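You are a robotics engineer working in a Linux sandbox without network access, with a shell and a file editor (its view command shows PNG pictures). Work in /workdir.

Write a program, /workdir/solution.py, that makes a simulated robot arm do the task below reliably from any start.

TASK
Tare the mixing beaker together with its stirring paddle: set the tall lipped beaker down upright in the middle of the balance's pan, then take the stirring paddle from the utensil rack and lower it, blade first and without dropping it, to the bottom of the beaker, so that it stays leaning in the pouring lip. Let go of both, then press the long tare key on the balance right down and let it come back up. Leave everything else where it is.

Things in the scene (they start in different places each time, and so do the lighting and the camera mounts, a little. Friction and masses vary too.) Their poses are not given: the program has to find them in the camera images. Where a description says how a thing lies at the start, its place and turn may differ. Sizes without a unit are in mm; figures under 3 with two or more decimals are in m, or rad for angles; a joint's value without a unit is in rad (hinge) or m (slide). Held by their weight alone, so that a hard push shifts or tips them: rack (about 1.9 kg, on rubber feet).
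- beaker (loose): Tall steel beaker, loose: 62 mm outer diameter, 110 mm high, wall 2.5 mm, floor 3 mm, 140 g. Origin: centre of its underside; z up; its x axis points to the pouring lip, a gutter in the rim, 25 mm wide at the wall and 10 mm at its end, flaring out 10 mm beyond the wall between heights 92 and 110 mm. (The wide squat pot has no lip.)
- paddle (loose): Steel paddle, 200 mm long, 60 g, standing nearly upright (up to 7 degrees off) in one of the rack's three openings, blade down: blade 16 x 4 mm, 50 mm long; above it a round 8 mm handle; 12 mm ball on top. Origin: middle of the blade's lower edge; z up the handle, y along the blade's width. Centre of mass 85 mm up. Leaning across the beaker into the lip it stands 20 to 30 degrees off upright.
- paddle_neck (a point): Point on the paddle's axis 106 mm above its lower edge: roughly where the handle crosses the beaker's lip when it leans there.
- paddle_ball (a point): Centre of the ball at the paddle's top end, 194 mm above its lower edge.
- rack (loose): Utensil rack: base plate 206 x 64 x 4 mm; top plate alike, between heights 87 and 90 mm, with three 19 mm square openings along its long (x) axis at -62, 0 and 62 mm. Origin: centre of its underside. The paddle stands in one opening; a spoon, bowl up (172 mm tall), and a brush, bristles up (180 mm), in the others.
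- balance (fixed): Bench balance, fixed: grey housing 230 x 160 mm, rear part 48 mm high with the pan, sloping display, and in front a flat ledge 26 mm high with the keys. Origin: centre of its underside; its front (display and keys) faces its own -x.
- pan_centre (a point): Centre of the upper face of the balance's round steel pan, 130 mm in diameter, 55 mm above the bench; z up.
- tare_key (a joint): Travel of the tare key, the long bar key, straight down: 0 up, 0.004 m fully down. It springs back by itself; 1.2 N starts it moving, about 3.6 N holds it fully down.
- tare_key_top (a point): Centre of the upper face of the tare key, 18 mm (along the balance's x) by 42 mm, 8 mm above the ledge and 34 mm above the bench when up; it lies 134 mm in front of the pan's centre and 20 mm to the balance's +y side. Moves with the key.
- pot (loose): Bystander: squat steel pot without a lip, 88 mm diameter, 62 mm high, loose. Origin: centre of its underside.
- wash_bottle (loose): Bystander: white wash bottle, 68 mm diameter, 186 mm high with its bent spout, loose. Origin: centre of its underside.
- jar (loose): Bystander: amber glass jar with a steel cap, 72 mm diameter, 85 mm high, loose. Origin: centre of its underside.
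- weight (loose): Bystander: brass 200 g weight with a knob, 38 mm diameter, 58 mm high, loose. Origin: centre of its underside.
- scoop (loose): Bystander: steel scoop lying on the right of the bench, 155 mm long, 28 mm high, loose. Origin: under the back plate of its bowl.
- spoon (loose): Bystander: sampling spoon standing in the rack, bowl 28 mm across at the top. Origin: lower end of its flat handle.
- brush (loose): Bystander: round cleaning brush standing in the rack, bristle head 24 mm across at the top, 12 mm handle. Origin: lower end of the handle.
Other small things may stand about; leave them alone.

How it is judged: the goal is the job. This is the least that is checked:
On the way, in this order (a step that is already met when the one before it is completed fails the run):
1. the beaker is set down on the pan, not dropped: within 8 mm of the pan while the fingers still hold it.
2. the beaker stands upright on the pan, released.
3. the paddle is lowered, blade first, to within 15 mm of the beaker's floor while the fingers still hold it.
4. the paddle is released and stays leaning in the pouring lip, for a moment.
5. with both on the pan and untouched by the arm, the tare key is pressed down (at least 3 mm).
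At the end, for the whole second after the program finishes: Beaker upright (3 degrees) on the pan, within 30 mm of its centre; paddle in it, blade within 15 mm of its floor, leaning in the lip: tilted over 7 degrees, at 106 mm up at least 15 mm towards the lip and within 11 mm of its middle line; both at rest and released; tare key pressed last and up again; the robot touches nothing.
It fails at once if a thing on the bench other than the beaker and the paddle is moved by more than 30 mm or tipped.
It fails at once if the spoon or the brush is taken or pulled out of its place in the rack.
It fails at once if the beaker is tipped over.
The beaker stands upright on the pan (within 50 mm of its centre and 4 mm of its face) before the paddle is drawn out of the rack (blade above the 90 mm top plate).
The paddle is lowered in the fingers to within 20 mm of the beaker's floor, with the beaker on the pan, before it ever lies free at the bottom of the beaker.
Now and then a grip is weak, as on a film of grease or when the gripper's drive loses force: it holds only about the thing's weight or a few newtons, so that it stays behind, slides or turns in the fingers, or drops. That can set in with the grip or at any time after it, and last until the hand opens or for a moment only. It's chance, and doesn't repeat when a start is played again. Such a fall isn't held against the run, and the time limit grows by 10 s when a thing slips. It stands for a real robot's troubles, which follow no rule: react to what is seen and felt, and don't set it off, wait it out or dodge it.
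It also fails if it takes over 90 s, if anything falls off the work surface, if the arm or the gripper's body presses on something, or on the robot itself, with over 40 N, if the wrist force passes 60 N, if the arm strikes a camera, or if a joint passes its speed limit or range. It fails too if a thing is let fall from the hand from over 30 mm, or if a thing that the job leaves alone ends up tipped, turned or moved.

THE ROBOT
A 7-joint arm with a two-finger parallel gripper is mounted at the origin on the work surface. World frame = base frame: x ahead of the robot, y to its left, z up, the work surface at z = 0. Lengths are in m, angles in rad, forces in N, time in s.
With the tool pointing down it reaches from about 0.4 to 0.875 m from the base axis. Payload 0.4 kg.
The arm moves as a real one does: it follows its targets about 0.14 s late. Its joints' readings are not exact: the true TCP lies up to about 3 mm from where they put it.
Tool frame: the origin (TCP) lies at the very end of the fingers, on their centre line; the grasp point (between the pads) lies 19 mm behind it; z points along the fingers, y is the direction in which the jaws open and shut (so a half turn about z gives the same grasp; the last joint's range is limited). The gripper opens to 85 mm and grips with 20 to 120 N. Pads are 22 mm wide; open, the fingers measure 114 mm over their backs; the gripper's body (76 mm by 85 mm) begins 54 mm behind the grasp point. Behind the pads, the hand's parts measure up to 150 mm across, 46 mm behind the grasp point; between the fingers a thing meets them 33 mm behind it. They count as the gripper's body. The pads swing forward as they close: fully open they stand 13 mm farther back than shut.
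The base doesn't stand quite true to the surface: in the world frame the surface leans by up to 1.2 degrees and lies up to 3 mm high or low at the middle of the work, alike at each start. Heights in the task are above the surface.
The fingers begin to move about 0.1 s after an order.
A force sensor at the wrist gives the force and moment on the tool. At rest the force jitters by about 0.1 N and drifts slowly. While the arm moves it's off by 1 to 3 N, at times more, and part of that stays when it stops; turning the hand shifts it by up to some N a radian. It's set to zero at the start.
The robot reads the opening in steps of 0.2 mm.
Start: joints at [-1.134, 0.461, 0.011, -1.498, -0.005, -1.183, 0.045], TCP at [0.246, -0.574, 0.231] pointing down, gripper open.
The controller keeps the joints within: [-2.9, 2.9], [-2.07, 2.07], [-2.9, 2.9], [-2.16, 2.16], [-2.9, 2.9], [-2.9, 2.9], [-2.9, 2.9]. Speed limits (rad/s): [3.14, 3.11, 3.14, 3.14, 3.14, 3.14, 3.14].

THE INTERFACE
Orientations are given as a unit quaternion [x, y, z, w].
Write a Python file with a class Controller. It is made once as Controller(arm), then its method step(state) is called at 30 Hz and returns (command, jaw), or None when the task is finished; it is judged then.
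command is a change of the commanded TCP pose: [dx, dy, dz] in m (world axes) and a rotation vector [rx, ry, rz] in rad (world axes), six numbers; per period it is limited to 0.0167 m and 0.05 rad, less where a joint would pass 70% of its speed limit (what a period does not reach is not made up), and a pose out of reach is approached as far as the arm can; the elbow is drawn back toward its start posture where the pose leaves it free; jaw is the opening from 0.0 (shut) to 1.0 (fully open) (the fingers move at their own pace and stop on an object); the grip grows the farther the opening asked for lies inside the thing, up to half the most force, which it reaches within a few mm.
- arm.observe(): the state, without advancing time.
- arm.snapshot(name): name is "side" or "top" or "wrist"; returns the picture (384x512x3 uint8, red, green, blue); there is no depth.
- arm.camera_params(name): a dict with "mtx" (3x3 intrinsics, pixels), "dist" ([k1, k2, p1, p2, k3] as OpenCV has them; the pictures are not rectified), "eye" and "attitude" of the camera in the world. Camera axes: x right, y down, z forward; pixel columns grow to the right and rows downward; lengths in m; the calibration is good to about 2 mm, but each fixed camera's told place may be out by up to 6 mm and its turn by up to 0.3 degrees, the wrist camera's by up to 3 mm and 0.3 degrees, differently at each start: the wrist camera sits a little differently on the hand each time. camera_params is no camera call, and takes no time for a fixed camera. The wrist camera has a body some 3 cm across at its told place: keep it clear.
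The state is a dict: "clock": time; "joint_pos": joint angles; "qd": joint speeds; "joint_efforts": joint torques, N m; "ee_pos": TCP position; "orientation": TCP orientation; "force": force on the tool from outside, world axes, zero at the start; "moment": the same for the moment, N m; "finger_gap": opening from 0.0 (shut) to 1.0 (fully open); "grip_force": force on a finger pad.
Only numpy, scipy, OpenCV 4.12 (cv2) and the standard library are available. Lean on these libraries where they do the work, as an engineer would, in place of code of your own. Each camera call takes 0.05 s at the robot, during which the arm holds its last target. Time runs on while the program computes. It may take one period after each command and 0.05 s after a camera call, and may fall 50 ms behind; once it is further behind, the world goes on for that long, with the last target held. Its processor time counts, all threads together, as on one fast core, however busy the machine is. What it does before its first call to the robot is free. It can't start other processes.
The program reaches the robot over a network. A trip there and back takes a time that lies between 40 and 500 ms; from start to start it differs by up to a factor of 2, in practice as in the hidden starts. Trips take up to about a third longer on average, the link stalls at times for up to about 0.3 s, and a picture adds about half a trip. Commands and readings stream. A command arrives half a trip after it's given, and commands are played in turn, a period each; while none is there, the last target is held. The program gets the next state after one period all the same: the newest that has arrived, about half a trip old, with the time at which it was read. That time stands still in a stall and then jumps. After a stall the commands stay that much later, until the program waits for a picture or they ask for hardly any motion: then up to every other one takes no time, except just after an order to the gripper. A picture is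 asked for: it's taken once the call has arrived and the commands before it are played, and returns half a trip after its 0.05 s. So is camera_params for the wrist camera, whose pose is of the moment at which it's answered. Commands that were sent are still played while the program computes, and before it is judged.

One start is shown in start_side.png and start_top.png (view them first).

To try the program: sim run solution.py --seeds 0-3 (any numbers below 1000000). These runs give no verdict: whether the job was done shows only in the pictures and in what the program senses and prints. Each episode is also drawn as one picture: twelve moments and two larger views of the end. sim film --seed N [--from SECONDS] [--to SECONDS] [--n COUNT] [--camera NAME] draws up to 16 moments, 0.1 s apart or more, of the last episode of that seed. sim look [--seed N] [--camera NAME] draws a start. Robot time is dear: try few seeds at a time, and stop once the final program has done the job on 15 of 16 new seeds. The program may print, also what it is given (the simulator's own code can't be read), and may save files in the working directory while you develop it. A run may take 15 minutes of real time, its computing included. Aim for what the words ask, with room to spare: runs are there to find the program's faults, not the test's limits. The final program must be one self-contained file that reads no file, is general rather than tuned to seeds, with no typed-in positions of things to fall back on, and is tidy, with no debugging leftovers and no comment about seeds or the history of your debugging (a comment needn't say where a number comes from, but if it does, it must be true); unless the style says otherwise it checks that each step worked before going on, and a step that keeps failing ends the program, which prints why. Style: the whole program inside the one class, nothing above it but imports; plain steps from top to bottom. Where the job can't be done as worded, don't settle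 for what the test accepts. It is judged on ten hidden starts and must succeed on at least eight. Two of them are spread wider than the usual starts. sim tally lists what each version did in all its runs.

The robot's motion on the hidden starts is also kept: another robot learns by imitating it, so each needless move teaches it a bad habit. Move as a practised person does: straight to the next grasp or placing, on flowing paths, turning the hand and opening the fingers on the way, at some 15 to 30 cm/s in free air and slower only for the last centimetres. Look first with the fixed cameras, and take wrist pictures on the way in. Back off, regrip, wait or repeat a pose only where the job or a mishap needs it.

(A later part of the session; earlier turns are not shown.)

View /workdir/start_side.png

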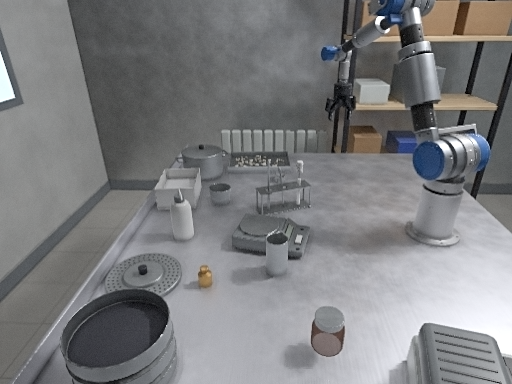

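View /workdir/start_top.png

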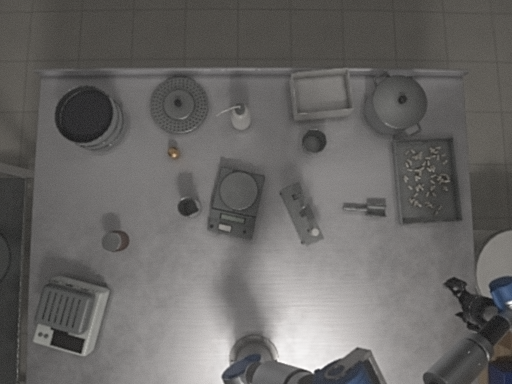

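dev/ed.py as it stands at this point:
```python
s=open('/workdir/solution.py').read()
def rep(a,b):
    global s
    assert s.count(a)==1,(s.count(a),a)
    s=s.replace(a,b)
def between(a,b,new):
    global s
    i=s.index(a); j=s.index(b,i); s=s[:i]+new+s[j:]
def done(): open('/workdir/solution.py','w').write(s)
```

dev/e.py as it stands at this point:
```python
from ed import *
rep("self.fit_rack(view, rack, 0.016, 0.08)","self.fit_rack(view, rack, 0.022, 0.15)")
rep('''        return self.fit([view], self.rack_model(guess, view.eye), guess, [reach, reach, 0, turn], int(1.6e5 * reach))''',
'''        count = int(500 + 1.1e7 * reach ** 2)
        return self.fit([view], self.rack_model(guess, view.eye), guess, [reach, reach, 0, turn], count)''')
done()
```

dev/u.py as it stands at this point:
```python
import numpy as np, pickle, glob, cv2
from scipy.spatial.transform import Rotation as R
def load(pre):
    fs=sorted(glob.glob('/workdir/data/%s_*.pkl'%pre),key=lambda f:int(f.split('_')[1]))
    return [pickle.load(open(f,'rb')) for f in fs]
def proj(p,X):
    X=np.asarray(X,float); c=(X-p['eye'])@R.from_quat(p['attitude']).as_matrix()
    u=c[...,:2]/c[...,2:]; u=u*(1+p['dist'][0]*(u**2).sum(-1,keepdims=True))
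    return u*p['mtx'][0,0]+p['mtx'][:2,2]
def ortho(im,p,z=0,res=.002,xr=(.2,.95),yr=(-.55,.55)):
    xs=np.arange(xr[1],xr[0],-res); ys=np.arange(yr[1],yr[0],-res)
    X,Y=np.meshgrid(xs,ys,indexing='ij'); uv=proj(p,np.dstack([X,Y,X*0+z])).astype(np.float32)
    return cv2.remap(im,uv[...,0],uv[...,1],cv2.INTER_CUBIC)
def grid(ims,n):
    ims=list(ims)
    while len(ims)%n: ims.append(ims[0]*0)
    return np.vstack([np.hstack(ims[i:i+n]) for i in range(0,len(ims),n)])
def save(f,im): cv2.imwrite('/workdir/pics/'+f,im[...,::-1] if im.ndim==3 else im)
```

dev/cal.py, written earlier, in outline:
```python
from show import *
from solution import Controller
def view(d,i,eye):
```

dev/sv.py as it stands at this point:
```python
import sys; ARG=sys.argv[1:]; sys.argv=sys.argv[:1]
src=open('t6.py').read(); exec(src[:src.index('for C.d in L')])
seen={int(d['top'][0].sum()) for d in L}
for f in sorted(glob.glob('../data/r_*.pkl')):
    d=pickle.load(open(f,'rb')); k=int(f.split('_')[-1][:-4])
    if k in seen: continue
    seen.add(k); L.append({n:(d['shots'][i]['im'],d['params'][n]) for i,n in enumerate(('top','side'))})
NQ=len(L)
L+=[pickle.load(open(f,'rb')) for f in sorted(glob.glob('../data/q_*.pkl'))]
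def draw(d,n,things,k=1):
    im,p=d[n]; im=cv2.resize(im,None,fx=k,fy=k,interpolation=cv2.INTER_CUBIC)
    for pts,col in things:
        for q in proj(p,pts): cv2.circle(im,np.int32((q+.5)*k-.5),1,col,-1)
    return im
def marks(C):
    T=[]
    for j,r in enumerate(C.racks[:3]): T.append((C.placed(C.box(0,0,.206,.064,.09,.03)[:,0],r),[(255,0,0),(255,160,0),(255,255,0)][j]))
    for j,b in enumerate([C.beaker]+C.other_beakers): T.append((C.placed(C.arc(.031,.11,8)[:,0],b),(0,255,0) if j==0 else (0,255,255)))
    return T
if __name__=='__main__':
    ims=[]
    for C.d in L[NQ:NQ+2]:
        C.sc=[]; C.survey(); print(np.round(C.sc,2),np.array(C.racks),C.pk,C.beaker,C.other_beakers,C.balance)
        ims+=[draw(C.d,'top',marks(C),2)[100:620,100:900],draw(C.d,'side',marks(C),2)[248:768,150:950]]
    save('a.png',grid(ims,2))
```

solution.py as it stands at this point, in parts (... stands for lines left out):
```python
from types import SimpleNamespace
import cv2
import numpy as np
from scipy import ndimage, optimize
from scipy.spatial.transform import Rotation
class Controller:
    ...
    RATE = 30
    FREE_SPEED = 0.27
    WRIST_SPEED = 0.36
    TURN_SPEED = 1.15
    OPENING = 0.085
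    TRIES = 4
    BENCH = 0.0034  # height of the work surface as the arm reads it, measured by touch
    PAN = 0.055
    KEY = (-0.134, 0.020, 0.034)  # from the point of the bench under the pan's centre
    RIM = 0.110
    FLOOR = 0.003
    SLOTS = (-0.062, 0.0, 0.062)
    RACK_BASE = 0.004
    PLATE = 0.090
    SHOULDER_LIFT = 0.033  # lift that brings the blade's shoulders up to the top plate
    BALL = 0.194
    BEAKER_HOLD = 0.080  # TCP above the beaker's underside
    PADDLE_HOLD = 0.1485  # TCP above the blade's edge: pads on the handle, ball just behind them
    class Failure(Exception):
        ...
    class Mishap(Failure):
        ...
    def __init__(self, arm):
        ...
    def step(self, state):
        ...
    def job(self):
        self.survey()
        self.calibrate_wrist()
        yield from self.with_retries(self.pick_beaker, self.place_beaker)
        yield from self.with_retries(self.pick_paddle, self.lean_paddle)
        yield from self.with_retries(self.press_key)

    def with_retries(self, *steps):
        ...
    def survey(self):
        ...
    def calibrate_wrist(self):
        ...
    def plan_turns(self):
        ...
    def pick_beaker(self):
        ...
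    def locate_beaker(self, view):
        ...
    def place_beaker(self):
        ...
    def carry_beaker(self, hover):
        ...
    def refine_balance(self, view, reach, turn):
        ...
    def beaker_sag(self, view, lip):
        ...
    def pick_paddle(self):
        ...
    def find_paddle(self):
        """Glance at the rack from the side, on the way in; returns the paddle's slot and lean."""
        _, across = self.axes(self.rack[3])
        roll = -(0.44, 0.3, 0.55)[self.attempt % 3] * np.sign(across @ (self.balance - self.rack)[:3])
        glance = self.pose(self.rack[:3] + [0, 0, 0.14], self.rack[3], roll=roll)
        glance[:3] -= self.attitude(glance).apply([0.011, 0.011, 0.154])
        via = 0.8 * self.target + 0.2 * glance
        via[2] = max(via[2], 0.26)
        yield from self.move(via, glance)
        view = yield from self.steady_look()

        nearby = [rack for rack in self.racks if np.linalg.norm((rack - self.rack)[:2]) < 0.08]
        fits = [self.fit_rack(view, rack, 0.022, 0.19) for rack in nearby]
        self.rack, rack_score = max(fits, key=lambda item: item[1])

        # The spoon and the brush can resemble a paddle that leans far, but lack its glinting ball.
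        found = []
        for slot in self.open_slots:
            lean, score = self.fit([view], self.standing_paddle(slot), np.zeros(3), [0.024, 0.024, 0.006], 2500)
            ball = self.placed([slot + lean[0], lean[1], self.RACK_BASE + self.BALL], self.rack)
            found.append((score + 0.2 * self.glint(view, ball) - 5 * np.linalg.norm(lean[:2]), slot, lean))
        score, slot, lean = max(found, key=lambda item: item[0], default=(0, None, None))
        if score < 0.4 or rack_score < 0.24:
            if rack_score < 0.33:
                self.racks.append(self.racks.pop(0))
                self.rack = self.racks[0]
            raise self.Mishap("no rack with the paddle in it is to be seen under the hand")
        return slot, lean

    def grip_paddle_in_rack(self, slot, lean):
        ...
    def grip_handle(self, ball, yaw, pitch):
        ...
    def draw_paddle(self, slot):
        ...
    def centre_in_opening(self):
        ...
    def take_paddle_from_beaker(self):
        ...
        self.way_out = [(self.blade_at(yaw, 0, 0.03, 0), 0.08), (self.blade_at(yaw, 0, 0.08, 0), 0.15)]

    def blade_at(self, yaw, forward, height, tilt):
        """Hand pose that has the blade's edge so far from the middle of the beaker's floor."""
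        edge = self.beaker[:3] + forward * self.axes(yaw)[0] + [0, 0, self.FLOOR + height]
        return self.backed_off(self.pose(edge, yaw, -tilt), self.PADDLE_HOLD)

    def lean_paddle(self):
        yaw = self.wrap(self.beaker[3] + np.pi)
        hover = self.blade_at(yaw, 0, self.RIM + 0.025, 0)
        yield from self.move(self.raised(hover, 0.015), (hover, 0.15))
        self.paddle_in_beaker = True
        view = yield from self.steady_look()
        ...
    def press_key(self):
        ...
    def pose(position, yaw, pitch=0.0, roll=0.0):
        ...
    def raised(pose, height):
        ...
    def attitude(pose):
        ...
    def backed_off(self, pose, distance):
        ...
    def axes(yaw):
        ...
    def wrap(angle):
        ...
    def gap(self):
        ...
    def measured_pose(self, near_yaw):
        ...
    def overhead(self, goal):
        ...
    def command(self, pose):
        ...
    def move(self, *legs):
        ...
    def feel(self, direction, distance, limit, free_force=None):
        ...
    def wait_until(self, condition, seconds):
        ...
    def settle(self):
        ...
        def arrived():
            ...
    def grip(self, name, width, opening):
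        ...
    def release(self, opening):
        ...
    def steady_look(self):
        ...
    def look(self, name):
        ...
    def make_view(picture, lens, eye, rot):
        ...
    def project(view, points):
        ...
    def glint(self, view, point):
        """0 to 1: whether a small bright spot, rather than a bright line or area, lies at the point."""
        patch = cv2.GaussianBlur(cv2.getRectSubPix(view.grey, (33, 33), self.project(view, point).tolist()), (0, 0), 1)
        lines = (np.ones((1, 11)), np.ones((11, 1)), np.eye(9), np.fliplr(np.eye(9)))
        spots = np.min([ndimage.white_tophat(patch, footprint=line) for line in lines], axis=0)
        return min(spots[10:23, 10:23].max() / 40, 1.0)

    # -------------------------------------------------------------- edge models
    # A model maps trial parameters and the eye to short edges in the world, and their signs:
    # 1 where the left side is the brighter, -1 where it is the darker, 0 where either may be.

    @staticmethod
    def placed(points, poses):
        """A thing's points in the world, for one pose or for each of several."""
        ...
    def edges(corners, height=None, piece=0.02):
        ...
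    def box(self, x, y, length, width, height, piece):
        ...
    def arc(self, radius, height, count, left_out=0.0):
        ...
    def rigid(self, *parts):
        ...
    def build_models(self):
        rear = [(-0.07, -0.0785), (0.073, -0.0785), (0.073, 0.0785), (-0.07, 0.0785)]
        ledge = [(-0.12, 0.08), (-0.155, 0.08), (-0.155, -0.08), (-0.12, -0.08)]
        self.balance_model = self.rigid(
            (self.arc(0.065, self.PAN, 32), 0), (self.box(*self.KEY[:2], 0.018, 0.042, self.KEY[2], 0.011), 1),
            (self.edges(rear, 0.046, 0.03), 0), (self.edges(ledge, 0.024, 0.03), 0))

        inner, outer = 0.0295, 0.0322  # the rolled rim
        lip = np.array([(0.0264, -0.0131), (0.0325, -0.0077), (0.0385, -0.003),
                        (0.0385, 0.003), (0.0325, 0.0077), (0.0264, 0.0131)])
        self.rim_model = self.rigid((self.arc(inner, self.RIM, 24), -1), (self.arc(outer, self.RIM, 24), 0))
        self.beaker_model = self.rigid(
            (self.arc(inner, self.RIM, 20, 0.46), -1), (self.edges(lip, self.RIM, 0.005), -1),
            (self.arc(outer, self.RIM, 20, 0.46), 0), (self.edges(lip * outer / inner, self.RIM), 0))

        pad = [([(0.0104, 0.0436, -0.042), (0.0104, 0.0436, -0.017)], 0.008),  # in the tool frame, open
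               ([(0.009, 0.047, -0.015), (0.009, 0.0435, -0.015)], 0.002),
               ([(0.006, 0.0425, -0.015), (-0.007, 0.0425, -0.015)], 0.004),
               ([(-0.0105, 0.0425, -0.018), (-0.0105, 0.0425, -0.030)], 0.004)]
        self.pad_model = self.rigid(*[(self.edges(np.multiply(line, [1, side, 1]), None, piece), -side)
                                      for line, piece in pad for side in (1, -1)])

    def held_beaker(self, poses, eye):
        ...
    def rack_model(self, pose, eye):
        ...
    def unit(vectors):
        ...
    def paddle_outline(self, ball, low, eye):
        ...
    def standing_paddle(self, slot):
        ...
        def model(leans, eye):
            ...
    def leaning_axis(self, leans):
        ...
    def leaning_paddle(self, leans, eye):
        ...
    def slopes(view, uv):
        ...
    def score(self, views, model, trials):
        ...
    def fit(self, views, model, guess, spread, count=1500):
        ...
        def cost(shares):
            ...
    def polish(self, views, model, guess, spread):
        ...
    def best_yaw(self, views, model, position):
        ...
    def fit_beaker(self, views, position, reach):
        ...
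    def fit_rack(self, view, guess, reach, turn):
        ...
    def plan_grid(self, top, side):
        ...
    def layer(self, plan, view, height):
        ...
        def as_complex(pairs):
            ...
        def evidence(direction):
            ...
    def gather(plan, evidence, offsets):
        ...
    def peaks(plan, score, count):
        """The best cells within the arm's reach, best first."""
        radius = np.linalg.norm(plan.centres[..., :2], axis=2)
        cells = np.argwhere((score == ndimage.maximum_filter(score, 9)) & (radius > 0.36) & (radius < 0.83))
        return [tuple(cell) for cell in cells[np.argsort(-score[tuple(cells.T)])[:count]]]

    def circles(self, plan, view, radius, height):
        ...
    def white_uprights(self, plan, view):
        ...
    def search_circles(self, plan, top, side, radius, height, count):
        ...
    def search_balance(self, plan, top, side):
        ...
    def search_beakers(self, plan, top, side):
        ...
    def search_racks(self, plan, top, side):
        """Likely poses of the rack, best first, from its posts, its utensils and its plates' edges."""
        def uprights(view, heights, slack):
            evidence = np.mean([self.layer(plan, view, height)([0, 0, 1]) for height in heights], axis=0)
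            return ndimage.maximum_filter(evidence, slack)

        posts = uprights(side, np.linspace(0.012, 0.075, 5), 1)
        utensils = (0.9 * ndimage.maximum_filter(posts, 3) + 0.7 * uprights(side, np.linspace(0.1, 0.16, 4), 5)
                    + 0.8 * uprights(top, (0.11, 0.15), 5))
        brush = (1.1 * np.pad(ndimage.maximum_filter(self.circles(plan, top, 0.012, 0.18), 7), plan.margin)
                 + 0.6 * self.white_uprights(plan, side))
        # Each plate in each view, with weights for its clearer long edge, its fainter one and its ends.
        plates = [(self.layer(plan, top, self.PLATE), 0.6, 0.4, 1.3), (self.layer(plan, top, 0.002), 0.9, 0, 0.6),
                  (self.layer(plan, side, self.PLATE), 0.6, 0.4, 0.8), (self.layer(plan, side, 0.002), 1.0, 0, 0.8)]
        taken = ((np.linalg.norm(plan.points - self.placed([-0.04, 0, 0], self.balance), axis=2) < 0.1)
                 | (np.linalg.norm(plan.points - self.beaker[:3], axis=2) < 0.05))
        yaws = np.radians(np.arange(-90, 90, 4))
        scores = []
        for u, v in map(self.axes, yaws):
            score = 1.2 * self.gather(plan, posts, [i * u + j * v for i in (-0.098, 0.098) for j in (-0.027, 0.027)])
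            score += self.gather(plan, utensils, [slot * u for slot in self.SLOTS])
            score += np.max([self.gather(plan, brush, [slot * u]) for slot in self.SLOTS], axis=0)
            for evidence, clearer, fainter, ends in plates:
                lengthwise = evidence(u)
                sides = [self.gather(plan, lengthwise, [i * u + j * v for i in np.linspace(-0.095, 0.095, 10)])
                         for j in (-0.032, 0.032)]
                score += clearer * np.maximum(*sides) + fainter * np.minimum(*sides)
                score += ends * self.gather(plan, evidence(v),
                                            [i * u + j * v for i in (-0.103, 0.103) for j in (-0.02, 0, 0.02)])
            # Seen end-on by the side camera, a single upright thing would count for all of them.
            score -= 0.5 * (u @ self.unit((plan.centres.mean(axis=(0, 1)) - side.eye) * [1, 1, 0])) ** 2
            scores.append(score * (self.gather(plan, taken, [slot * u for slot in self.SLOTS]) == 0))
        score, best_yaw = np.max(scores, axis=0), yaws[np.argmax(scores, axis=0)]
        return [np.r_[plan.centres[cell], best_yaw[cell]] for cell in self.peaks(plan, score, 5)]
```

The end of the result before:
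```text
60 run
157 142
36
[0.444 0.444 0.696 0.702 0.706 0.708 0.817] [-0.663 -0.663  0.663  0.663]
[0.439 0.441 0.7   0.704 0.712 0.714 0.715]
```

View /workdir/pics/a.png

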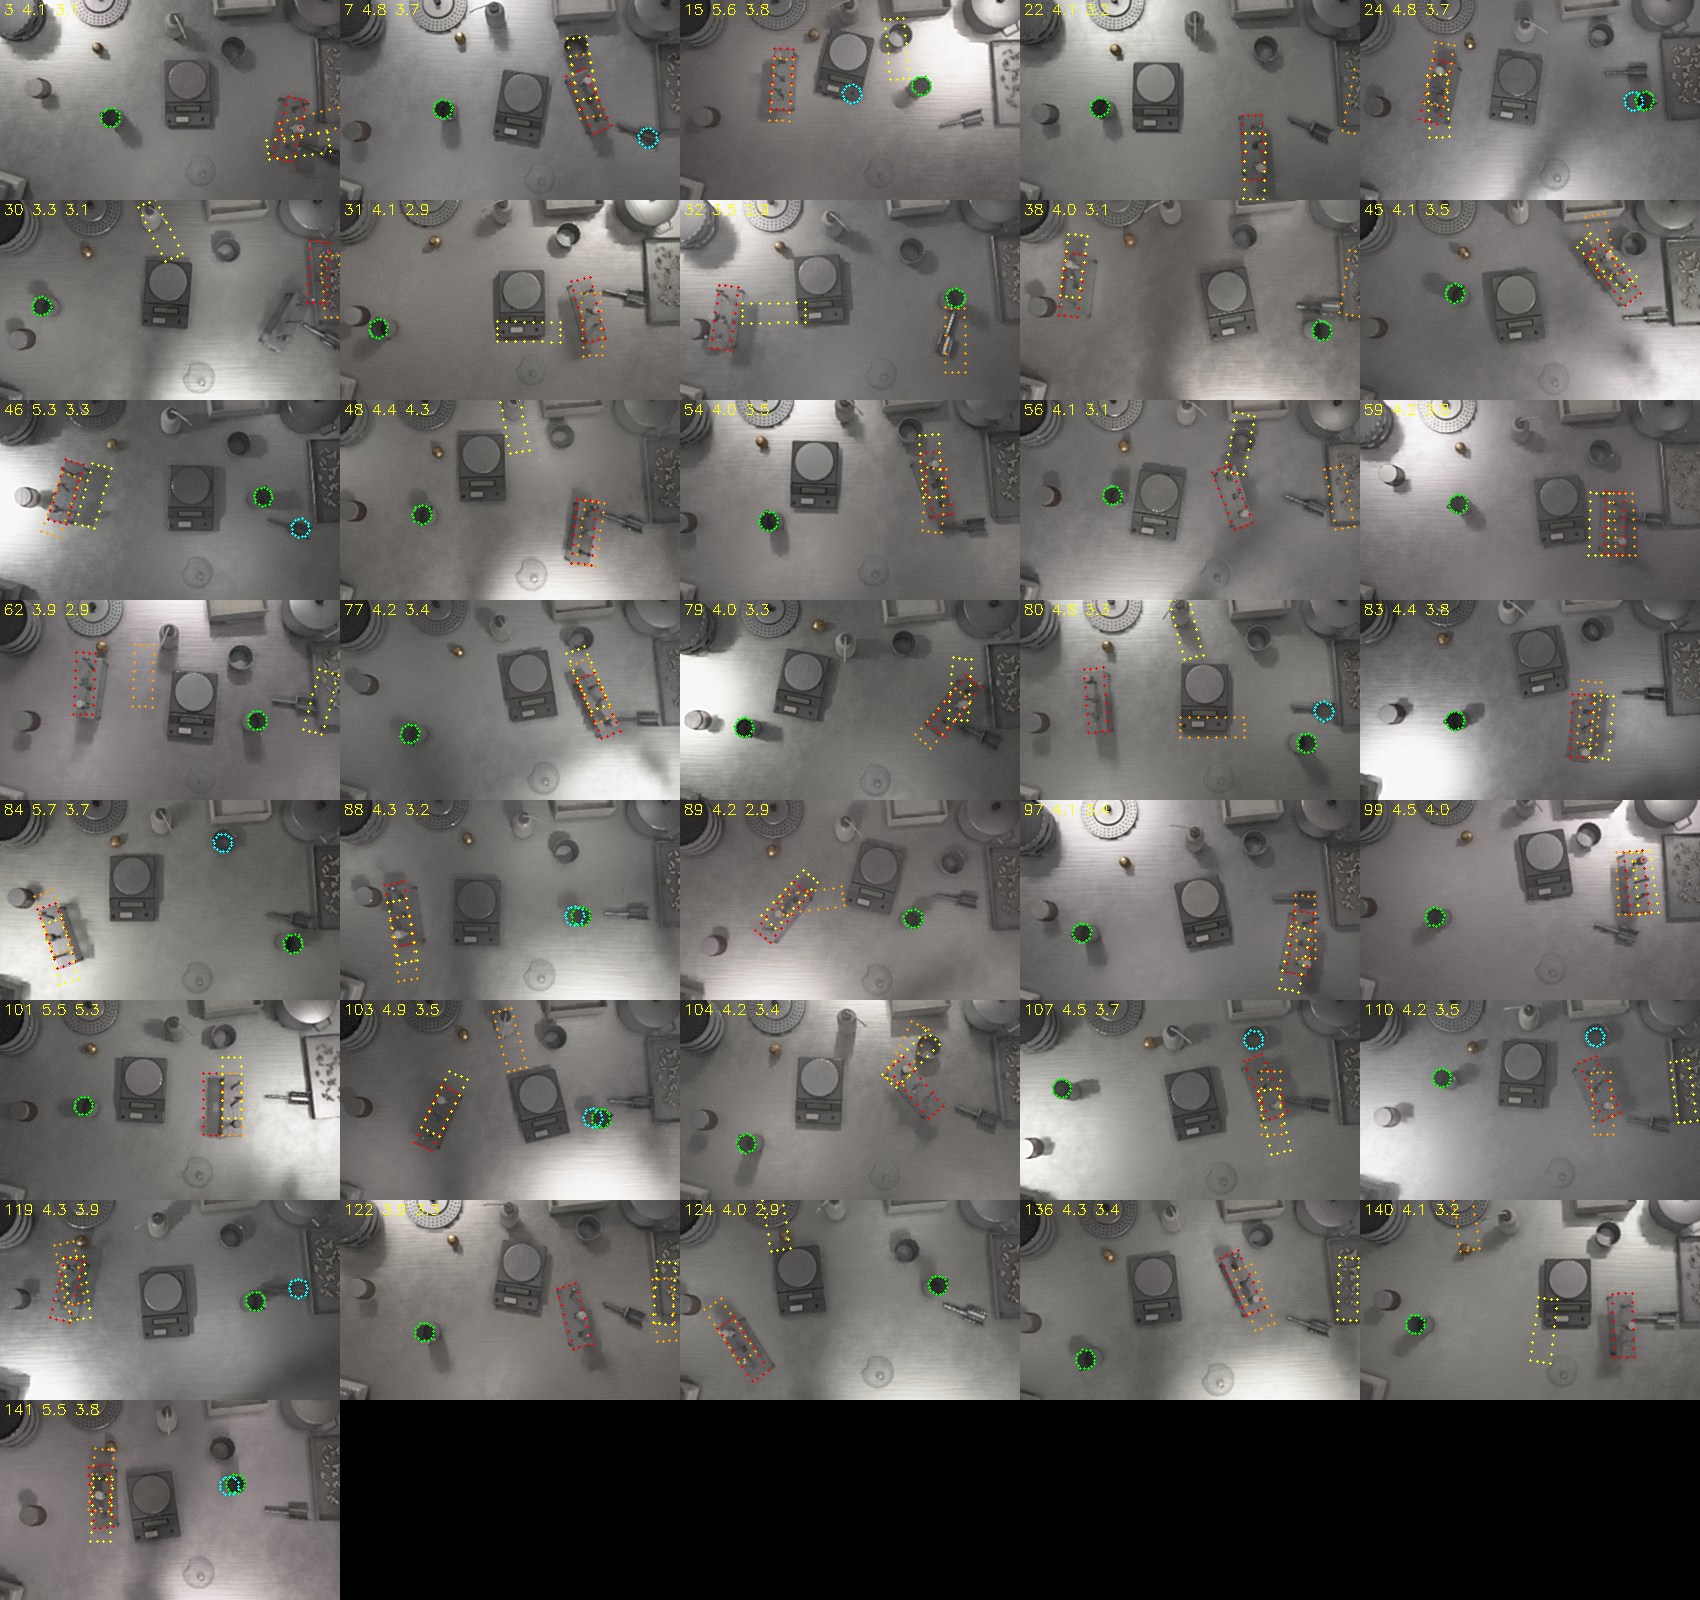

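```bash
cd /workdir/dev; cat > e.py <<'E'
from ed import *
rep("(radius > 0.36) & (radius < 0.83)","(radius > 0.38) & (radius < 0.77)")
rep('''        """The best cells within the arm's reach, best first."""''','''        """The best cells at which the arm has room to work, best first."""''')
done()
E
python e.py; cat > t24.py <<'E'
from u import *
import sys; sys.path.insert(0,'..')
from solution import Controller
from scipy import ndimage
from multiprocessing import Pool
S,G=pickle.load(open('SG.pkl','rb')); s=Controller(None)
def one(i):
    top,side=[s.make_view(S[i][n][0],S[i][n][1],S[i][n][1]['eye'],R.from_quat(S[i][n][1]['attitude']).as_matrix()) for n in('top','side')]
    plan=s.plan_grid(top,side); bal,bk=G[i][:2]; rk=G[i][3][1 if i==101 else 0]
    if i==30: rk=np.array([.432,-.395,0,-.58])
    def uprights(view, heights, slack):
        return ndimage.maximum_filter(np.mean([s.layer(plan, view, h)([0, 0, 1]) for h in heights], axis=0), slack)
    posts=uprights(side,np.linspace(.012,.075,5),1)
    U=[ndimage.maximum_filter(posts,3),uprights(side,np.linspace(.1,.16,4),5),uprights(top,(.11,.15),5)]
    brush=np.pad(ndimage.maximum_filter(s.circles(plan,top,.012,.18),7),plan.margin); W=s.white_uprights(plan,side)
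    m=np.linalg.norm(top.slope,axis=2); cl=cv2.remap(cv2.blur(m/(m+3),(3,3)),s.project(top,plan.points+[0,0,s.PLATE]),None,cv2.INTER_LINEAR)
    plates=[s.layer(plan,top,s.PLATE),s.layer(plan,top,.002),s.layer(plan,side,s.PLATE),s.layer(plan,side,.002)]
    yaws=np.radians(np.arange(-90,90,4)); F=[]
    taken=(np.linalg.norm(plan.points-s.placed([-.04,0,0],bal),axis=2)<.1)|(np.linalg.norm(plan.points-bk[:3],axis=2)<.05)
    for u,v in map(s.axes,yaws):
        f=[s.gather(plan,posts,[a*u+j*v for a in(-.098,.098) for j in(-.027,.027)])]
        f+=[s.gather(plan,x,[t*u for t in s.SLOTS]) for x in U]
        k=np.array([s.gather(plan,1.1*brush+.6*W,[t*u]) for t in s.SLOTS]).argmax(0)[None]
        f+=[np.take_along_axis(np.array([s.gather(plan,x,[t*u]) for t in s.SLOTS]),k,0)[0] for x in(brush,W)]
        for ev in plates:
            l=ev(u); sd=[s.gather(plan,l,[a*u+j*v for a in np.linspace(-.095,.095,10)]) for j in(-.032,.032)]
            f+=[np.maximum(*sd),np.minimum(*sd),s.gather(plan,ev(v),[a*u+j*v for a in(-.103,.103) for j in(-.02,0,.02)])]
        f.append(0*f[0]+u[1]**2)
        f.append(s.gather(plan,cl,[a*u+j*v for a in(-.088,-.031,.031,.088) for j in(-.018,0,.018)]))
        f.append(s.gather(plan,taken,[t*u for t in s.SLOTS]))
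        F.append(f)
    F=np.array(F,np.float32).transpose(0,2,3,1)
    P=np.concatenate([np.broadcast_to(plan.centres[...,:2],F.shape[:3]+(2,)),np.broadcast_to(yaws[:,None,None,None],F.shape[:3]+(1,))],-1).reshape(-1,3); F=F.reshape(-1,F.shape[-1])
    r=np.linalg.norm(P[:,:2],axis=1); ok=(r>.38)&(r<.77)&(F[:,-1]==0); P,F=P[ok],F[ok,:-1]
    k=np.argsort(-(F@w0-F[:,-1]))[:5000]
    return (i,P[k],F[k],rk)
w0=np.array([1.2,.9,.7,.8,1.1,.6,.6,.4,1.3,.9,0,.6,.6,.4,.8,1,0,.8,-.5,0])
if __name__=='__main__':
    with Pool(4) as p: pickle.dump(p.map(one,range(len(S))),open('F.pkl','wb'))
E
time python t24.py; cat > t25.py <<'E'
import pickle,numpy as np
from scipy import optimize,special
np.set_printoptions(precision=2,suppress=True,linewidth=200)
OUT=pickle.load(open('F.pkl','rb'))
w0=np.array([1.2,.9,.7,.8,1.1,.6,.6,.4,1.3,.9,0,.6,.6,.4,.8,1,0,.8,-.5,0])
S=[]
for i,P,F,rk in OUT:
    d=np.linalg.norm(P[:,:2]-rk[:2],axis=1); a=abs(P[:,2]-rk[3]); t=(d<.018)&(a<.16); 
    S.append((i,F[t],F[(d>.03)|(a>.3)],F[(d>.07)|(a>.5)]))
    if i==30: j=np.where(t)[0][(F[t]@w0).argmax()]; print(P[j],F[j],F[j]@w0); j=(F@w0).argmax(); print(P[j],F[j],F[j]@w0)
def rep(w):
  for k in(2,3):
    m=np.array([(s[1]@w).max()-(s[k]@w).max() for s in S])/np.mean([(s[1]@w).max() for s in S]); o=np.argsort(m)[:6]; print('  ',[S[j][0] for j in o],m[o],np.median(m).round(2))
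for c in(0,-1,-2,-3): w=w0.copy(); w[-1]=c; print(c); rep(w)
def c(w): return sum(np.logaddexp(0,special.logsumexp(3*s[2]@w)-special.logsumexp(3*s[1]@w)) for s in S)+.3*((w-w0)**2).sum()
w=optimize.minimize(c,w0).x; print(w); rep(w)
E
python t25.py
```

```text
[ 0.43 -0.41 -0.45] [-0.    0.26  0.27  0.33  0.4   0.22  0.14 -0.07  0.31  0.25  0.11  0.08  0.02 -0.05  0.11  0.02 -0.13  0.14  0.19  0.42] 2.088127148151398
[ 0.48 -0.56 -0.17] [-0.1   0.16  0.42  0.34  0.34  0.59  0.17 -0.12  0.34  0.06 -0.1   0.34  0.48 -0.31  0.36  0.25  0.08  0.18  0.03  0.53] 2.9108464242890473
0
   [30, 101, 45, 3, 97, 122] [-0.17 -0.05  0.06  0.08  0.08  0.09] 0.26
   [30, 101, 45, 100, 122, 32] [-0.17  0.05  0.09  0.12  0.12  0.13] 0.32
-1
   [30, 101, 45, 3, 88, 23] [-0.18 -0.02  0.09  0.09  0.1   0.1 ] 0.3
   [30, 101, 45, 122, 32, 100] [-0.16  0.08  0.11  0.13  0.14  0.15] 0.36
-2
   [30, 101, 88, 23, 3, 32] [-0.2   0.01  0.08  0.1   0.1   0.12] 0.33
   [30, 101, 32, 45, 122, 100] [-0.17  0.12  0.12  0.14  0.15  0.16] 0.41
-3
   [30, 101, 88, 32, 23, 3] [-0.22  0.04  0.07  0.1   0.11  0.13] 0.36
   [30, 32, 62, 100, 101, 122] [-0.2   0.1   0.14  0.14  0.16  0.17] 0.44
[ 1.67  1.45  1.39  1.32  2.31  0.77  1.33  0.73  3.1   2.29 -0.44  1.06  0.85  1.28  1.39  1.09  0.09  1.31 -0.8  -0.61]
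   [30, 101, 3, 54, 32, 23] [-0.13  0.05  0.08  0.09  0.09  0.1 ] 0.28
   [30, 32, 45, 101, 54, 62] [-0.12  0.09  0.12  0.16  0.16  0.16] 0.34

real	1m43.896s
user	5m50.734s
sys	0m38.547s
```

```bash
cd /workdir/dev; cat > t26.py <<'E'
from cal import *
np.set_printoptions(precision=3)
d=pickle.load(open('../data/r_1799229511_101963.pkl','rb')); v=view(d,8,d['mount'][0])
g=np.array([.435,-.39,C.BENCH,-.58]); y,s=C.fit([v],C.rack_model(g,v.eye),g,[.04,.04,0,.2],20000); print(y,s)
ims=[]
for i,n in enumerate(('top','side')):
    p=d['params'][n]; k=7; im=cv2.resize(d['shots'][i]['im'],None,fx=k,fy=k,interpolation=cv2.INTER_CUBIC); im=np.uint8(np.clip((im-40.)*2,0,255))
    for z,col in((.09,(255,0,0)),(0,(0,255,0))):
        for q in proj(p,C.placed(C.box(0,0,.206,.064,z,.015)[:,0],y)): cv2.circle(im,np.int32((q+.5)*k),2,col,-1)
    u=np.int32(proj(p,y[:3]+[0,0,.09])*k); ims.append(im[u[1]-300:u[1]+300,u[0]-300:u[0]+300])
save('a.png',grid(ims,2))
E
python t26.py
```

View /workdir/pics/a.png

```text
[ 0.466 -0.392  0.003 -0.573] 0.29203768610289943
```

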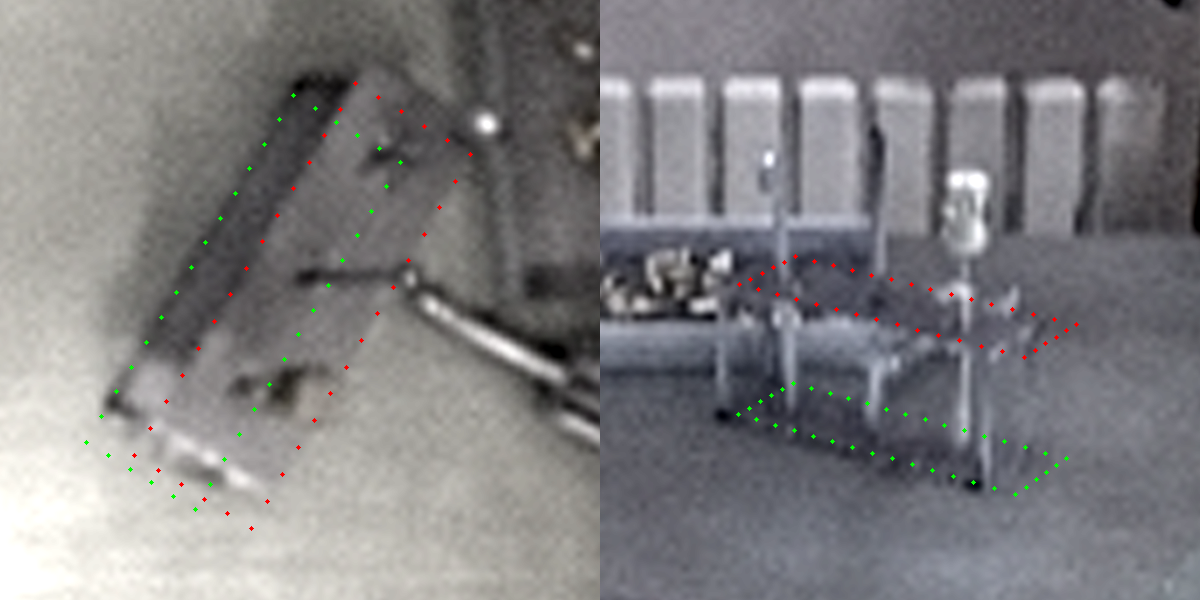

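```bash
cd /workdir/dev; sed -i 's/^    d=np.linalg.norm(P/    if i==30: rk=np.array([.478,-.398,0,-.58])\n    d=np.linalg.norm(P/' t25.py; python t25.py
```

```text
[ 0.48 -0.4  -0.52] [ 0.16  0.38  0.38  0.62  0.38  0.52  0.27  0.11  0.25  0.3   0.11  0.    0.28 -0.17  0.05 -0.12 -0.19  0.15  0.25  0.38] 2.8481093540554867
[ 0.48 -0.56 -0.17] [-0.1   0.16  0.42  0.34  0.34  0.59  0.17 -0.12  0.34  0.06 -0.1   0.34  0.48 -0.31  0.36  0.25  0.08  0.18  0.03  0.53] 2.9108464242890473
0
   [101, 30, 45, 3, 97, 122] [-0.05 -0.01  0.06  0.08  0.08  0.09] 0.26
   [30, 101, 45, 100, 122, 32] [-0.01  0.05  0.09  0.12  0.12  0.13] 0.32
-1
   [101, 30, 45, 3, 88, 23] [-0.02  0.01  0.09  0.09  0.1   0.1 ] 0.3
   [30, 101, 45, 122, 32, 100] [0.01 0.08 0.11 0.13 0.14 0.15] 0.36
-2
   [101, 30, 88, 23, 3, 32] [0.01 0.03 0.08 0.1  0.1  0.12] 0.33
   [30, 101, 32, 45, 122, 100] [0.03 0.12 0.12 0.14 0.15 0.16] 0.41
-3
   [30, 101, 88, 32, 23, 3] [0.02 0.04 0.07 0.09 0.1  0.13] 0.36
   [30, 32, 62, 100, 101, 122] [0.02 0.09 0.13 0.14 0.16 0.16] 0.44
[ 1.98  1.73  1.69  1.89  2.21  1.08  1.71  1.27  2.68  2.05 -0.43  1.    1.23  1.19  1.28  0.89  0.06  1.09 -0.66 -0.64]
   [101, 30, 32, 45, 23, 54] [0.01 0.05 0.08 0.08 0.09 0.09] 0.28
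   [30, 32, 45, 101, 122, 54] [0.05 0.08 0.1  0.14 0.15 0.16] 0.33
```

```bash
cd /workdir/dev; cat > t27.py <<'E'
from cal import *
for n,d in enumerate(D):
    ii=[i for i,s in enumerate(d['shots']) if s['where']=='pick_paddle']
    if not ii or n<16: continue
    for i in (ii if n==33 else ii[:1]):
        F=[f for f in d['fits'] if f[0]==i and len(f[1])==4]
        f=max(F,key=lambda f:f[2]); v=view(d,i,d['mount'][0])
        pts=C.placed([(a,j,.09) for a in(-.088,-.038,-.024,.024,.038,.088) for j in(-.022,-.011,0,.011,.022)],f[1])
        m=np.linalg.norm(v.slope,axis=2); cl=cv2.blur(m/(m+3),(3,3))
        print(n,'%.2f clutter %.2f'%(f[2],cv2.remap(cl,C.project(v,pts)[None],None,cv2.INTER_LINEAR).mean()),end='; ')
E
python t27.py
```

View /workdir/pics/film_124_501.png

```text
16 0.45 clutter 0.26; 17 0.46 clutter 0.28; 18 0.52 clutter 0.42; 19 0.49 clutter 0.30; 20 0.50 clutter 0.34; 21 0.47 clutter 0.31; 22 0.34 clutter 0.23; 23 0.49 clutter 0.31; 24 0.45 clutter 0.27; 25 0.30 clutter 0.26; 26 0.43 clutter 0.27; 27 0.41 clutter 0.26; 28 0.39 clutter 0.25; 29 0.46 clutter 0.30; 30 0.48 clutter 0.29; 31 0.48 clutter 0.35; 32 0.43 clutter 0.24; 33 0.37 clutter 0.54; 33 0.41 clutter 0.47; 33 0.33 clutter 0.37; 33 0.37 clutter 0.48; 34 0.46 clutter 0.29;
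```

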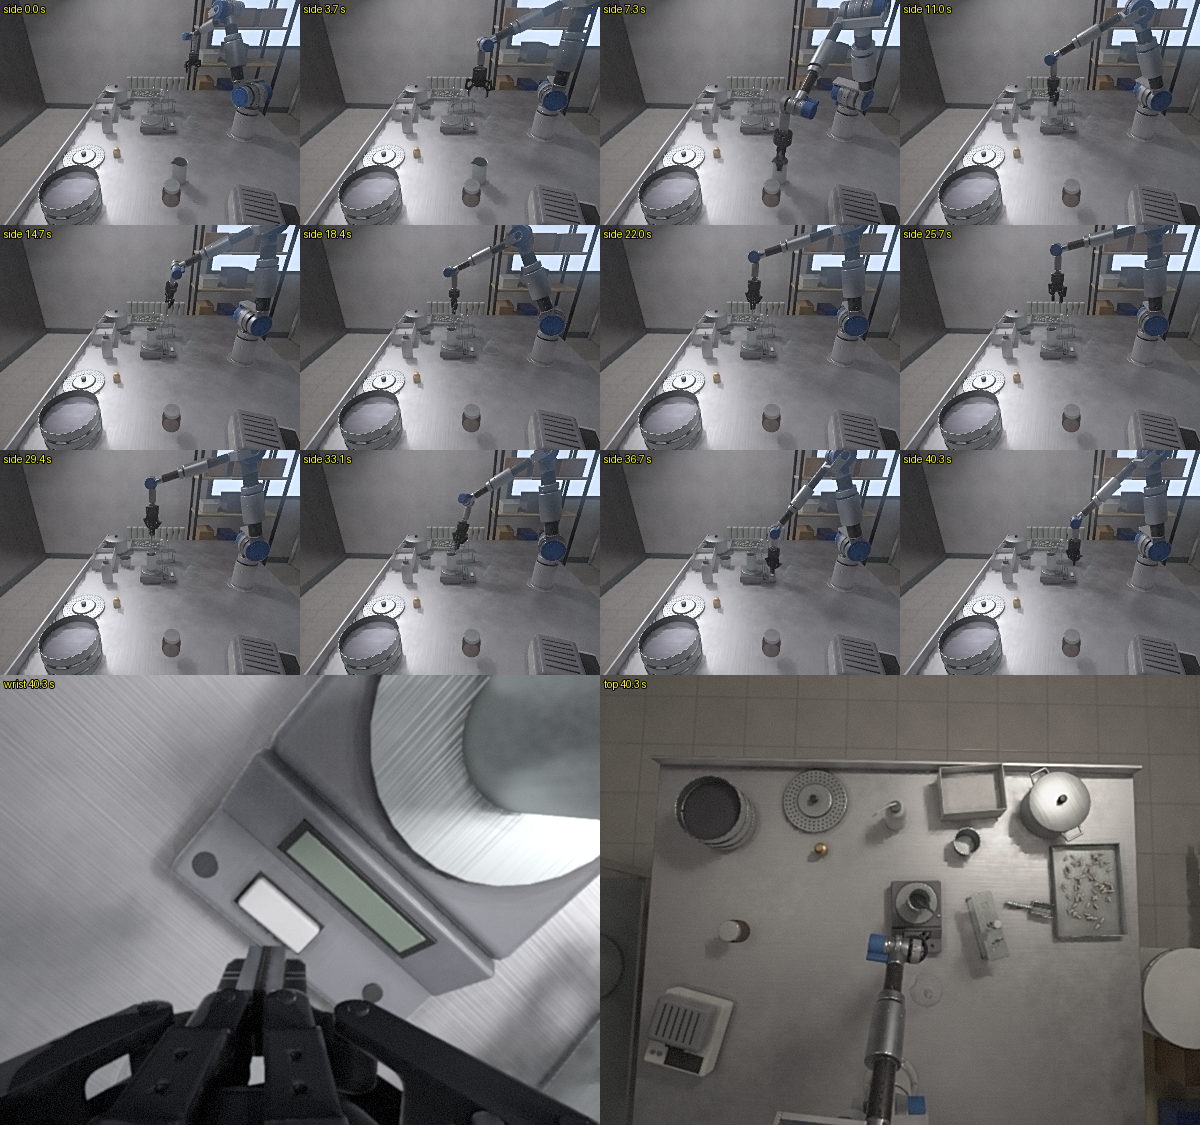

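```bash
cd /workdir/dev; cat > e.py <<'E'
from ed import *
rep('''        self.rack, rack_score = max(fits, key=lambda item: item[1])
''','''        self.rack, rack_score = max(fits, key=lambda item: item[1])
        plain = self.clutter(view, self.placed(self.bare_plate, self.rack)[None]).mean() < rack_score
''')
rep('''        if score < 0.4 or rack_score < 0.24:
            if rack_score < 0.33:
                self.racks.append(self.racks.pop(0))
                self.rack = self.racks[0]
''','''        if score < 0.4 or rack_score < 0.24 or not plain:
            if rack_score < 0.33 or not plain:
                self.racks.sort(key=lambda rack: any(rack is tried for tried in nearby))
                self.rack = self.racks[0]
''')
rep('''    # -------------------------------------------------------------- edge models''','''    def clutter(self, view, grid):
        """0 to 1 for each point of the grid: how busy the picture is there."""
        steepness = np.linalg.norm(view.slope, axis=2)
        busy = cv2.blur(steepness / (steepness + 3.0), (3, 3))
        return cv2.remap(busy, self.project(view, grid), None, cv2.INTER_LINEAR)

    # -------------------------------------------------------------- edge models''')
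rep('''        pad = [([(0.0104''','''        self.bare_plate = np.array([(x, y, self.PLATE) for x in (-0.088, -0.038, -0.024, 0.024, 0.038, 0.088)
                                    for y in (-0.018, 0, 0.018)])

        pad = [([(0.0104''')
rep('''        taken = ((np''','''        clutter = self.clutter(top, plan.points + [0, 0, self.PLATE])
        taken = ((np''')
rep('''            # Seen end-on by''','''            score -= 2.0 * self.gather(plan, clutter, self.bare_plate[:, :2] @ [u, v])
            # Seen end-on by''')
rep("self.peaks(plan, score, 5)]","self.peaks(plan, score, 10)]")
rep('''        nearby = [rack for rack in self.racks if np.linalg.norm((rack - self.rack)[:2]) < 0.08]
        fits = [self.fit_rack(view, rack, 0.022, 0.19) for rack in nearby]''','''        nearby = [rack for rack in self.racks if np.linalg.norm((rack - self.racks[0])[:2]) < 0.08]
        fits = [self.fit_rack(view, rack, 0.022, 0.19) for rack in nearby[:3]]''')
done()
E
python e.py; cat > t28.py <<'E'
from sv import *
from multiprocessing import Pool
S,G=pickle.load(open('SG.pkl','rb'))
def one(i):
    C.d=S[i]; C.sc=[]; C.survey(); rk=G[i][3][1 if i==101 else 0]
    if i==30: rk=np.array([.478,-.398,0,-.58])
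    return i,np.linalg.norm((C.beaker-G[i][1])[:2]),np.linalg.norm((C.rack-rk)[:2]),abs(C.rack[3]-rk[3]),C.pk[0]-C.pk[1],sum(np.linalg.norm((r-C.rack)[:2])<.08 for r in C.racks)
with Pool(4) as p: A=np.array(p.map(one,range(len(S))))
print(A[(A[:,1]>.002)|(A[:,2]>.009)|(A[:,3]>.1)|(A[:,4]<.4)]); print(np.percentile(A[:,4],[0,10,50]),A[:,5].mean())
E
python t28.py; cat > t29.py <<'E'
from cal import *
ims=[]
for n,d in enumerate(D):
    ii=[i for i,s in enumerate(d['shots']) if s['where']=='lean_paddle']
    if len(ii)<2 or n<17: continue
    C.beaker=[f for f in d['fits'] if f[0]==ii[0]][0][1]; i=ii[1]; v=view(d,i,d['mount'][0])
    a,sa=C.fit([v],C.leaning_paddle,[C.beaker[3],.44,0],[.15,.1,.006],800)
    b,sb=C.fit([v],C.leaning_paddle,[C.beaker[3]+np.pi,.42,0],[np.pi-.4,.12,.008],5000)
    print(n,'%.2f %.2f'%(sa,sb),'lean %.2f %.2f %.1f'%(a[0]-C.beaker[3],a[1],a[2]*1e3),'other %.2f'%(b[0]-C.beaker[3]),'glint %.2f %.2f'%tuple(C.glint(v,(lambda f,x:f[0]+.194*x[0])(*C.leaning_axis(q[None]))) for q in(a,b)))
    d['fits']=[(i,q,0,C.project(v,C.leaning_paddle(q[None],v.eye)[0][0])) for q in(b,a)]
    ims.append(pic(d,i,.8))
save('a.png',grid(ims[-12:],4))
E
python t29.py
```

View /workdir/pics/a.png

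```text
[[  3.      0.      0.013   0.209   1.234   3.   ]
 [ 30.      0.      0.003   0.056   0.123   2.   ]
 [ 48.      0.      0.      0.07    0.132   4.   ]
 [ 67.      0.      0.012   0.      1.498   3.   ]
 [ 83.      0.      0.009   0.14    0.712   5.   ]
 [ 88.      0.      0.      0.      0.29    6.   ]
 [101.      0.      0.064   0.      0.031   4.   ]
 [104.      0.      0.011   0.      1.048   4.   ]
 [110.      0.      0.016   0.      0.783   4.   ]
 [123.      0.      0.012   0.07    1.233   4.   ]]
[0.031 0.771 1.463] 4.387323943661972
17 0.26 0.61 lean 0.05 0.40 1.1 other 1.00 glint 0.08 1.00
18 0.49 0.31 lean -0.03 0.47 -0.3 other 0.96 glint 1.00 0.02
19 0.53 0.31 lean 0.02 0.45 1.6 other 4.89 glint 1.00 0.00
20 0.41 0.26 lean 0.02 0.47 1.0 other 5.08 glint 1.00 0.00
21 0.54 0.27 lean -0.04 0.47 -1.2 other 1.02 glint 1.00 0.04
22 0.41 0.24 lean -0.06 0.46 0.8 other 1.00 glint 1.00 0.05
23 0.57 0.29 lean -0.08 0.39 2.7 other 5.55 glint 1.00 0.06
24 0.50 0.29 lean -0.02 0.46 0.9 other 3.40 glint 1.00 0.01
25 0.45 0.31 lean -0.04 0.46 -0.5 other 4.26 glint 1.00 0.05
26 0.47 0.30 lean -0.06 0.47 -0.7 other 5.65 glint 1.00 0.09
27 0.54 0.26 lean -0.04 0.47 -0.4 other 5.78 glint 1.00 0.05
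28 0.36 0.30 lean 0.00 0.45 -0.4 other 5.52 glint 1.00 0.04
29 0.41 0.30 lean -0.07 0.47 1.3 other 0.96 glint 1.00 0.05
30 0.59 0.29 lean 0.01 0.48 -0.5 other 5.59 glint 1.00 0.12
31 0.51 0.29 lean -0.03 0.49 -0.6 other 4.33 glint 1.00 0.10
32 0.40 0.31 lean -0.03 0.47 -0.5 other 5.54 glint 1.00 0.03
34 0.39 0.30 lean 0.04 0.46 0.5 other 5.64 glint 1.00 0.02
```

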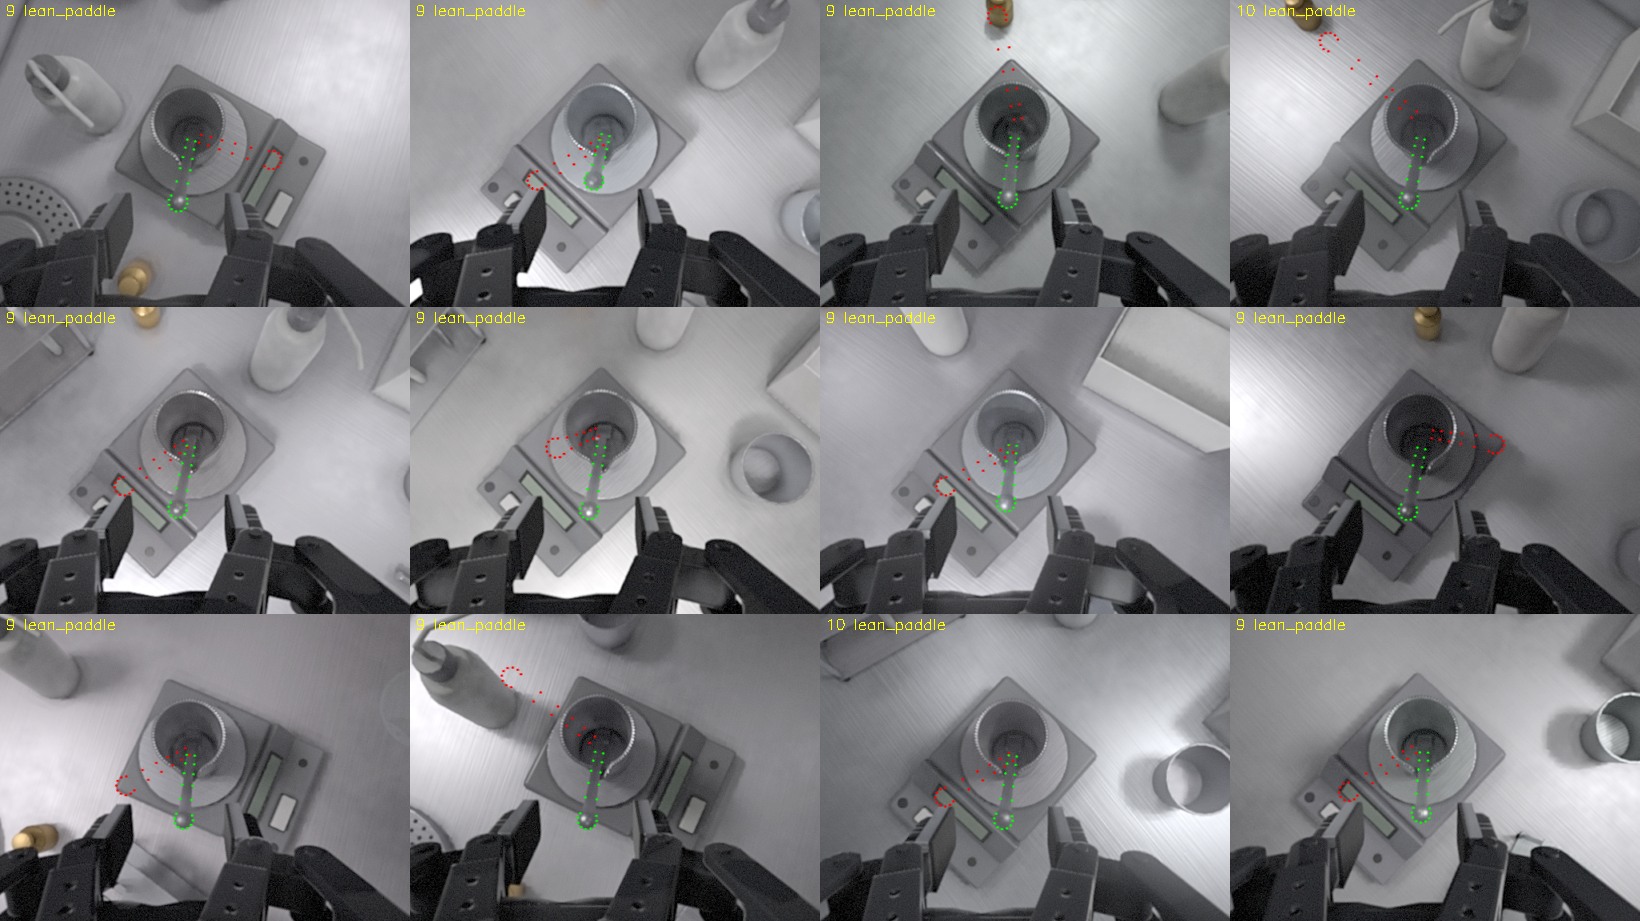

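```bash
cd /workdir; sed -i 's/\[None\]).mean() < rack_score$/[None]).mean() < rack_score + 0.05/' solution.py; awk 'length>120{print FNR": "length}' solution.py; sed -n '/def find_paddle/,/return slot, lean/p' solution.py; sim run solution.py --seeds 506 | grep -v -e drawn -e printed; sim run solution.py --seeds 700-707 | grep -v -e drawn -e printed
```

```text
    def find_paddle(self):
        """Glance at the rack from the side, on the way in; returns the paddle's slot and lean."""
        _, across = self.axes(self.rack[3])
        roll = -(0.44, 0.3, 0.55)[self.attempt % 3] * np.sign(across @ (self.balance - self.rack)[:3])
        glance = self.pose(self.rack[:3] + [0, 0, 0.14], self.rack[3], roll=roll)
        glance[:3] -= self.attitude(glance).apply([0.011, 0.011, 0.154])
        via = 0.8 * self.target + 0.2 * glance
        via[2] = max(via[2], 0.26)
        yield from self.move(via, glance)
        view = yield from self.steady_look()

        nearby = [rack for rack in self.racks if np.linalg.norm((rack - self.racks[0])[:2]) < 0.08]
        fits = [self.fit_rack(view, rack, 0.022, 0.19) for rack in nearby[:3]]
        self.rack, rack_score = max(fits, key=lambda item: item[1])
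        plain = self.clutter(view, self.placed(self.bare_plate, self.rack)[None]).mean() < rack_score + 0.05

        # The spoon and the brush can resemble a paddle that leans far, but lack its glinting ball.
        found = []
        for slot in self.open_slots:
            lean, score = self.fit([view], self.standing_paddle(slot), np.zeros(3), [0.024, 0.024, 0.006], 2500)
            ball = self.placed([slot + lean[0], lean[1], self.RACK_BASE + self.BALL], self.rack)
            found.append((score + 0.2 * self.glint(view, ball) - 5 * np.linalg.norm(lean[:2]), slot, lean))
        score, slot, lean = max(found, key=lambda item: item[0], default=(0, None, None))
        if score < 0.4 or rack_score < 0.24 or not plain:
            if rack_score < 0.33 or not plain:
                self.racks.sort(key=lambda rack: any(rack is tried for tried in nearby))
                self.rack = self.racks[0]
            raise self.Mishap("no rack with the paddle in it is to be seen under the hand")
        return slot, lean
seed 506: ran (34.11 s, 1.17 s of it while the program computed)
  peaks (forces smoothed over 0.04 s; joint_speed as a share of its limit): {'wrist_N': 14.46, 'joint_speed': 0.32}
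    Done: beaker and paddle are on the pan and the tare key was pressed.
1 run
seed 700: ran (28.87 s, 0.85 s of it while the program computed)
  peaks (forces smoothed over 0.04 s; joint_speed as a share of its limit): {'wrist_N': 24.91, 'joint_speed': 0.47}
    Done: beaker and paddle are on the pan and the tare key was pressed.
seed 701: ran (29.22 s, 0.66 s of it while the program computed)
  peaks (forces smoothed over 0.04 s; joint_speed as a share of its limit): {'wrist_N': 15.2, 'joint_speed': 0.31}
    Done: beaker and paddle are on the pan and the tare key was pressed.
seed 702: ran (30.89 s, 0.92 s of it while the program computed)
  peaks (forces smoothed over 0.04 s; joint_speed as a share of its limit): {'wrist_N': 13.31, 'joint_speed': 0.37}
    Done: beaker and paddle are on the pan and the tare key was pressed.
seed 703: ran (31.69 s, 1.12 s of it while the program computed)
  peaks (forces smoothed over 0.04 s; joint_speed as a share of its limit): {'wrist_N': 15.36, 'joint_speed': 0.39}
    Done: beaker and paddle are on the pan and the tare key was pressed.
seed 704: ran (31.03 s, 0.97 s of it while the program computed)
  peaks (forces smoothed over 0.04 s; joint_speed as a share of its limit): {'wrist_N': 13.8, 'joint_speed': 0.46}
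    Done: beaker and paddle are on the pan and the tare key was pressed.
seed 705: ran (31.64 s, 0.92 s of it while the program computed)
  peaks (forces smoothed over 0.04 s; joint_speed as a share of its limit): {'wrist_N': 15.31, 'joint_speed': 0.34}
    Done: beaker and paddle are on the pan and the tare key was pressed.
seed 706: ran (31.2 s, 0.84 s of it while the program computed)
  peaks (forces smoothed over 0.04 s; joint_speed as a share of its limit): {'wrist_N': 16.49, 'joint_speed': 0.35}
    Done: beaker and paddle are on the pan and the tare key was pressed.
seed 707: ran (31.82 s, 0.97 s of it while the program computed)
  peaks (forces smoothed over 0.04 s; joint_speed as a share of its limit): {'wrist_N': 14.37, 'joint_speed': 0.43}
    Done: beaker and paddle are on the pan and the tare key was pressed.
8 run
```

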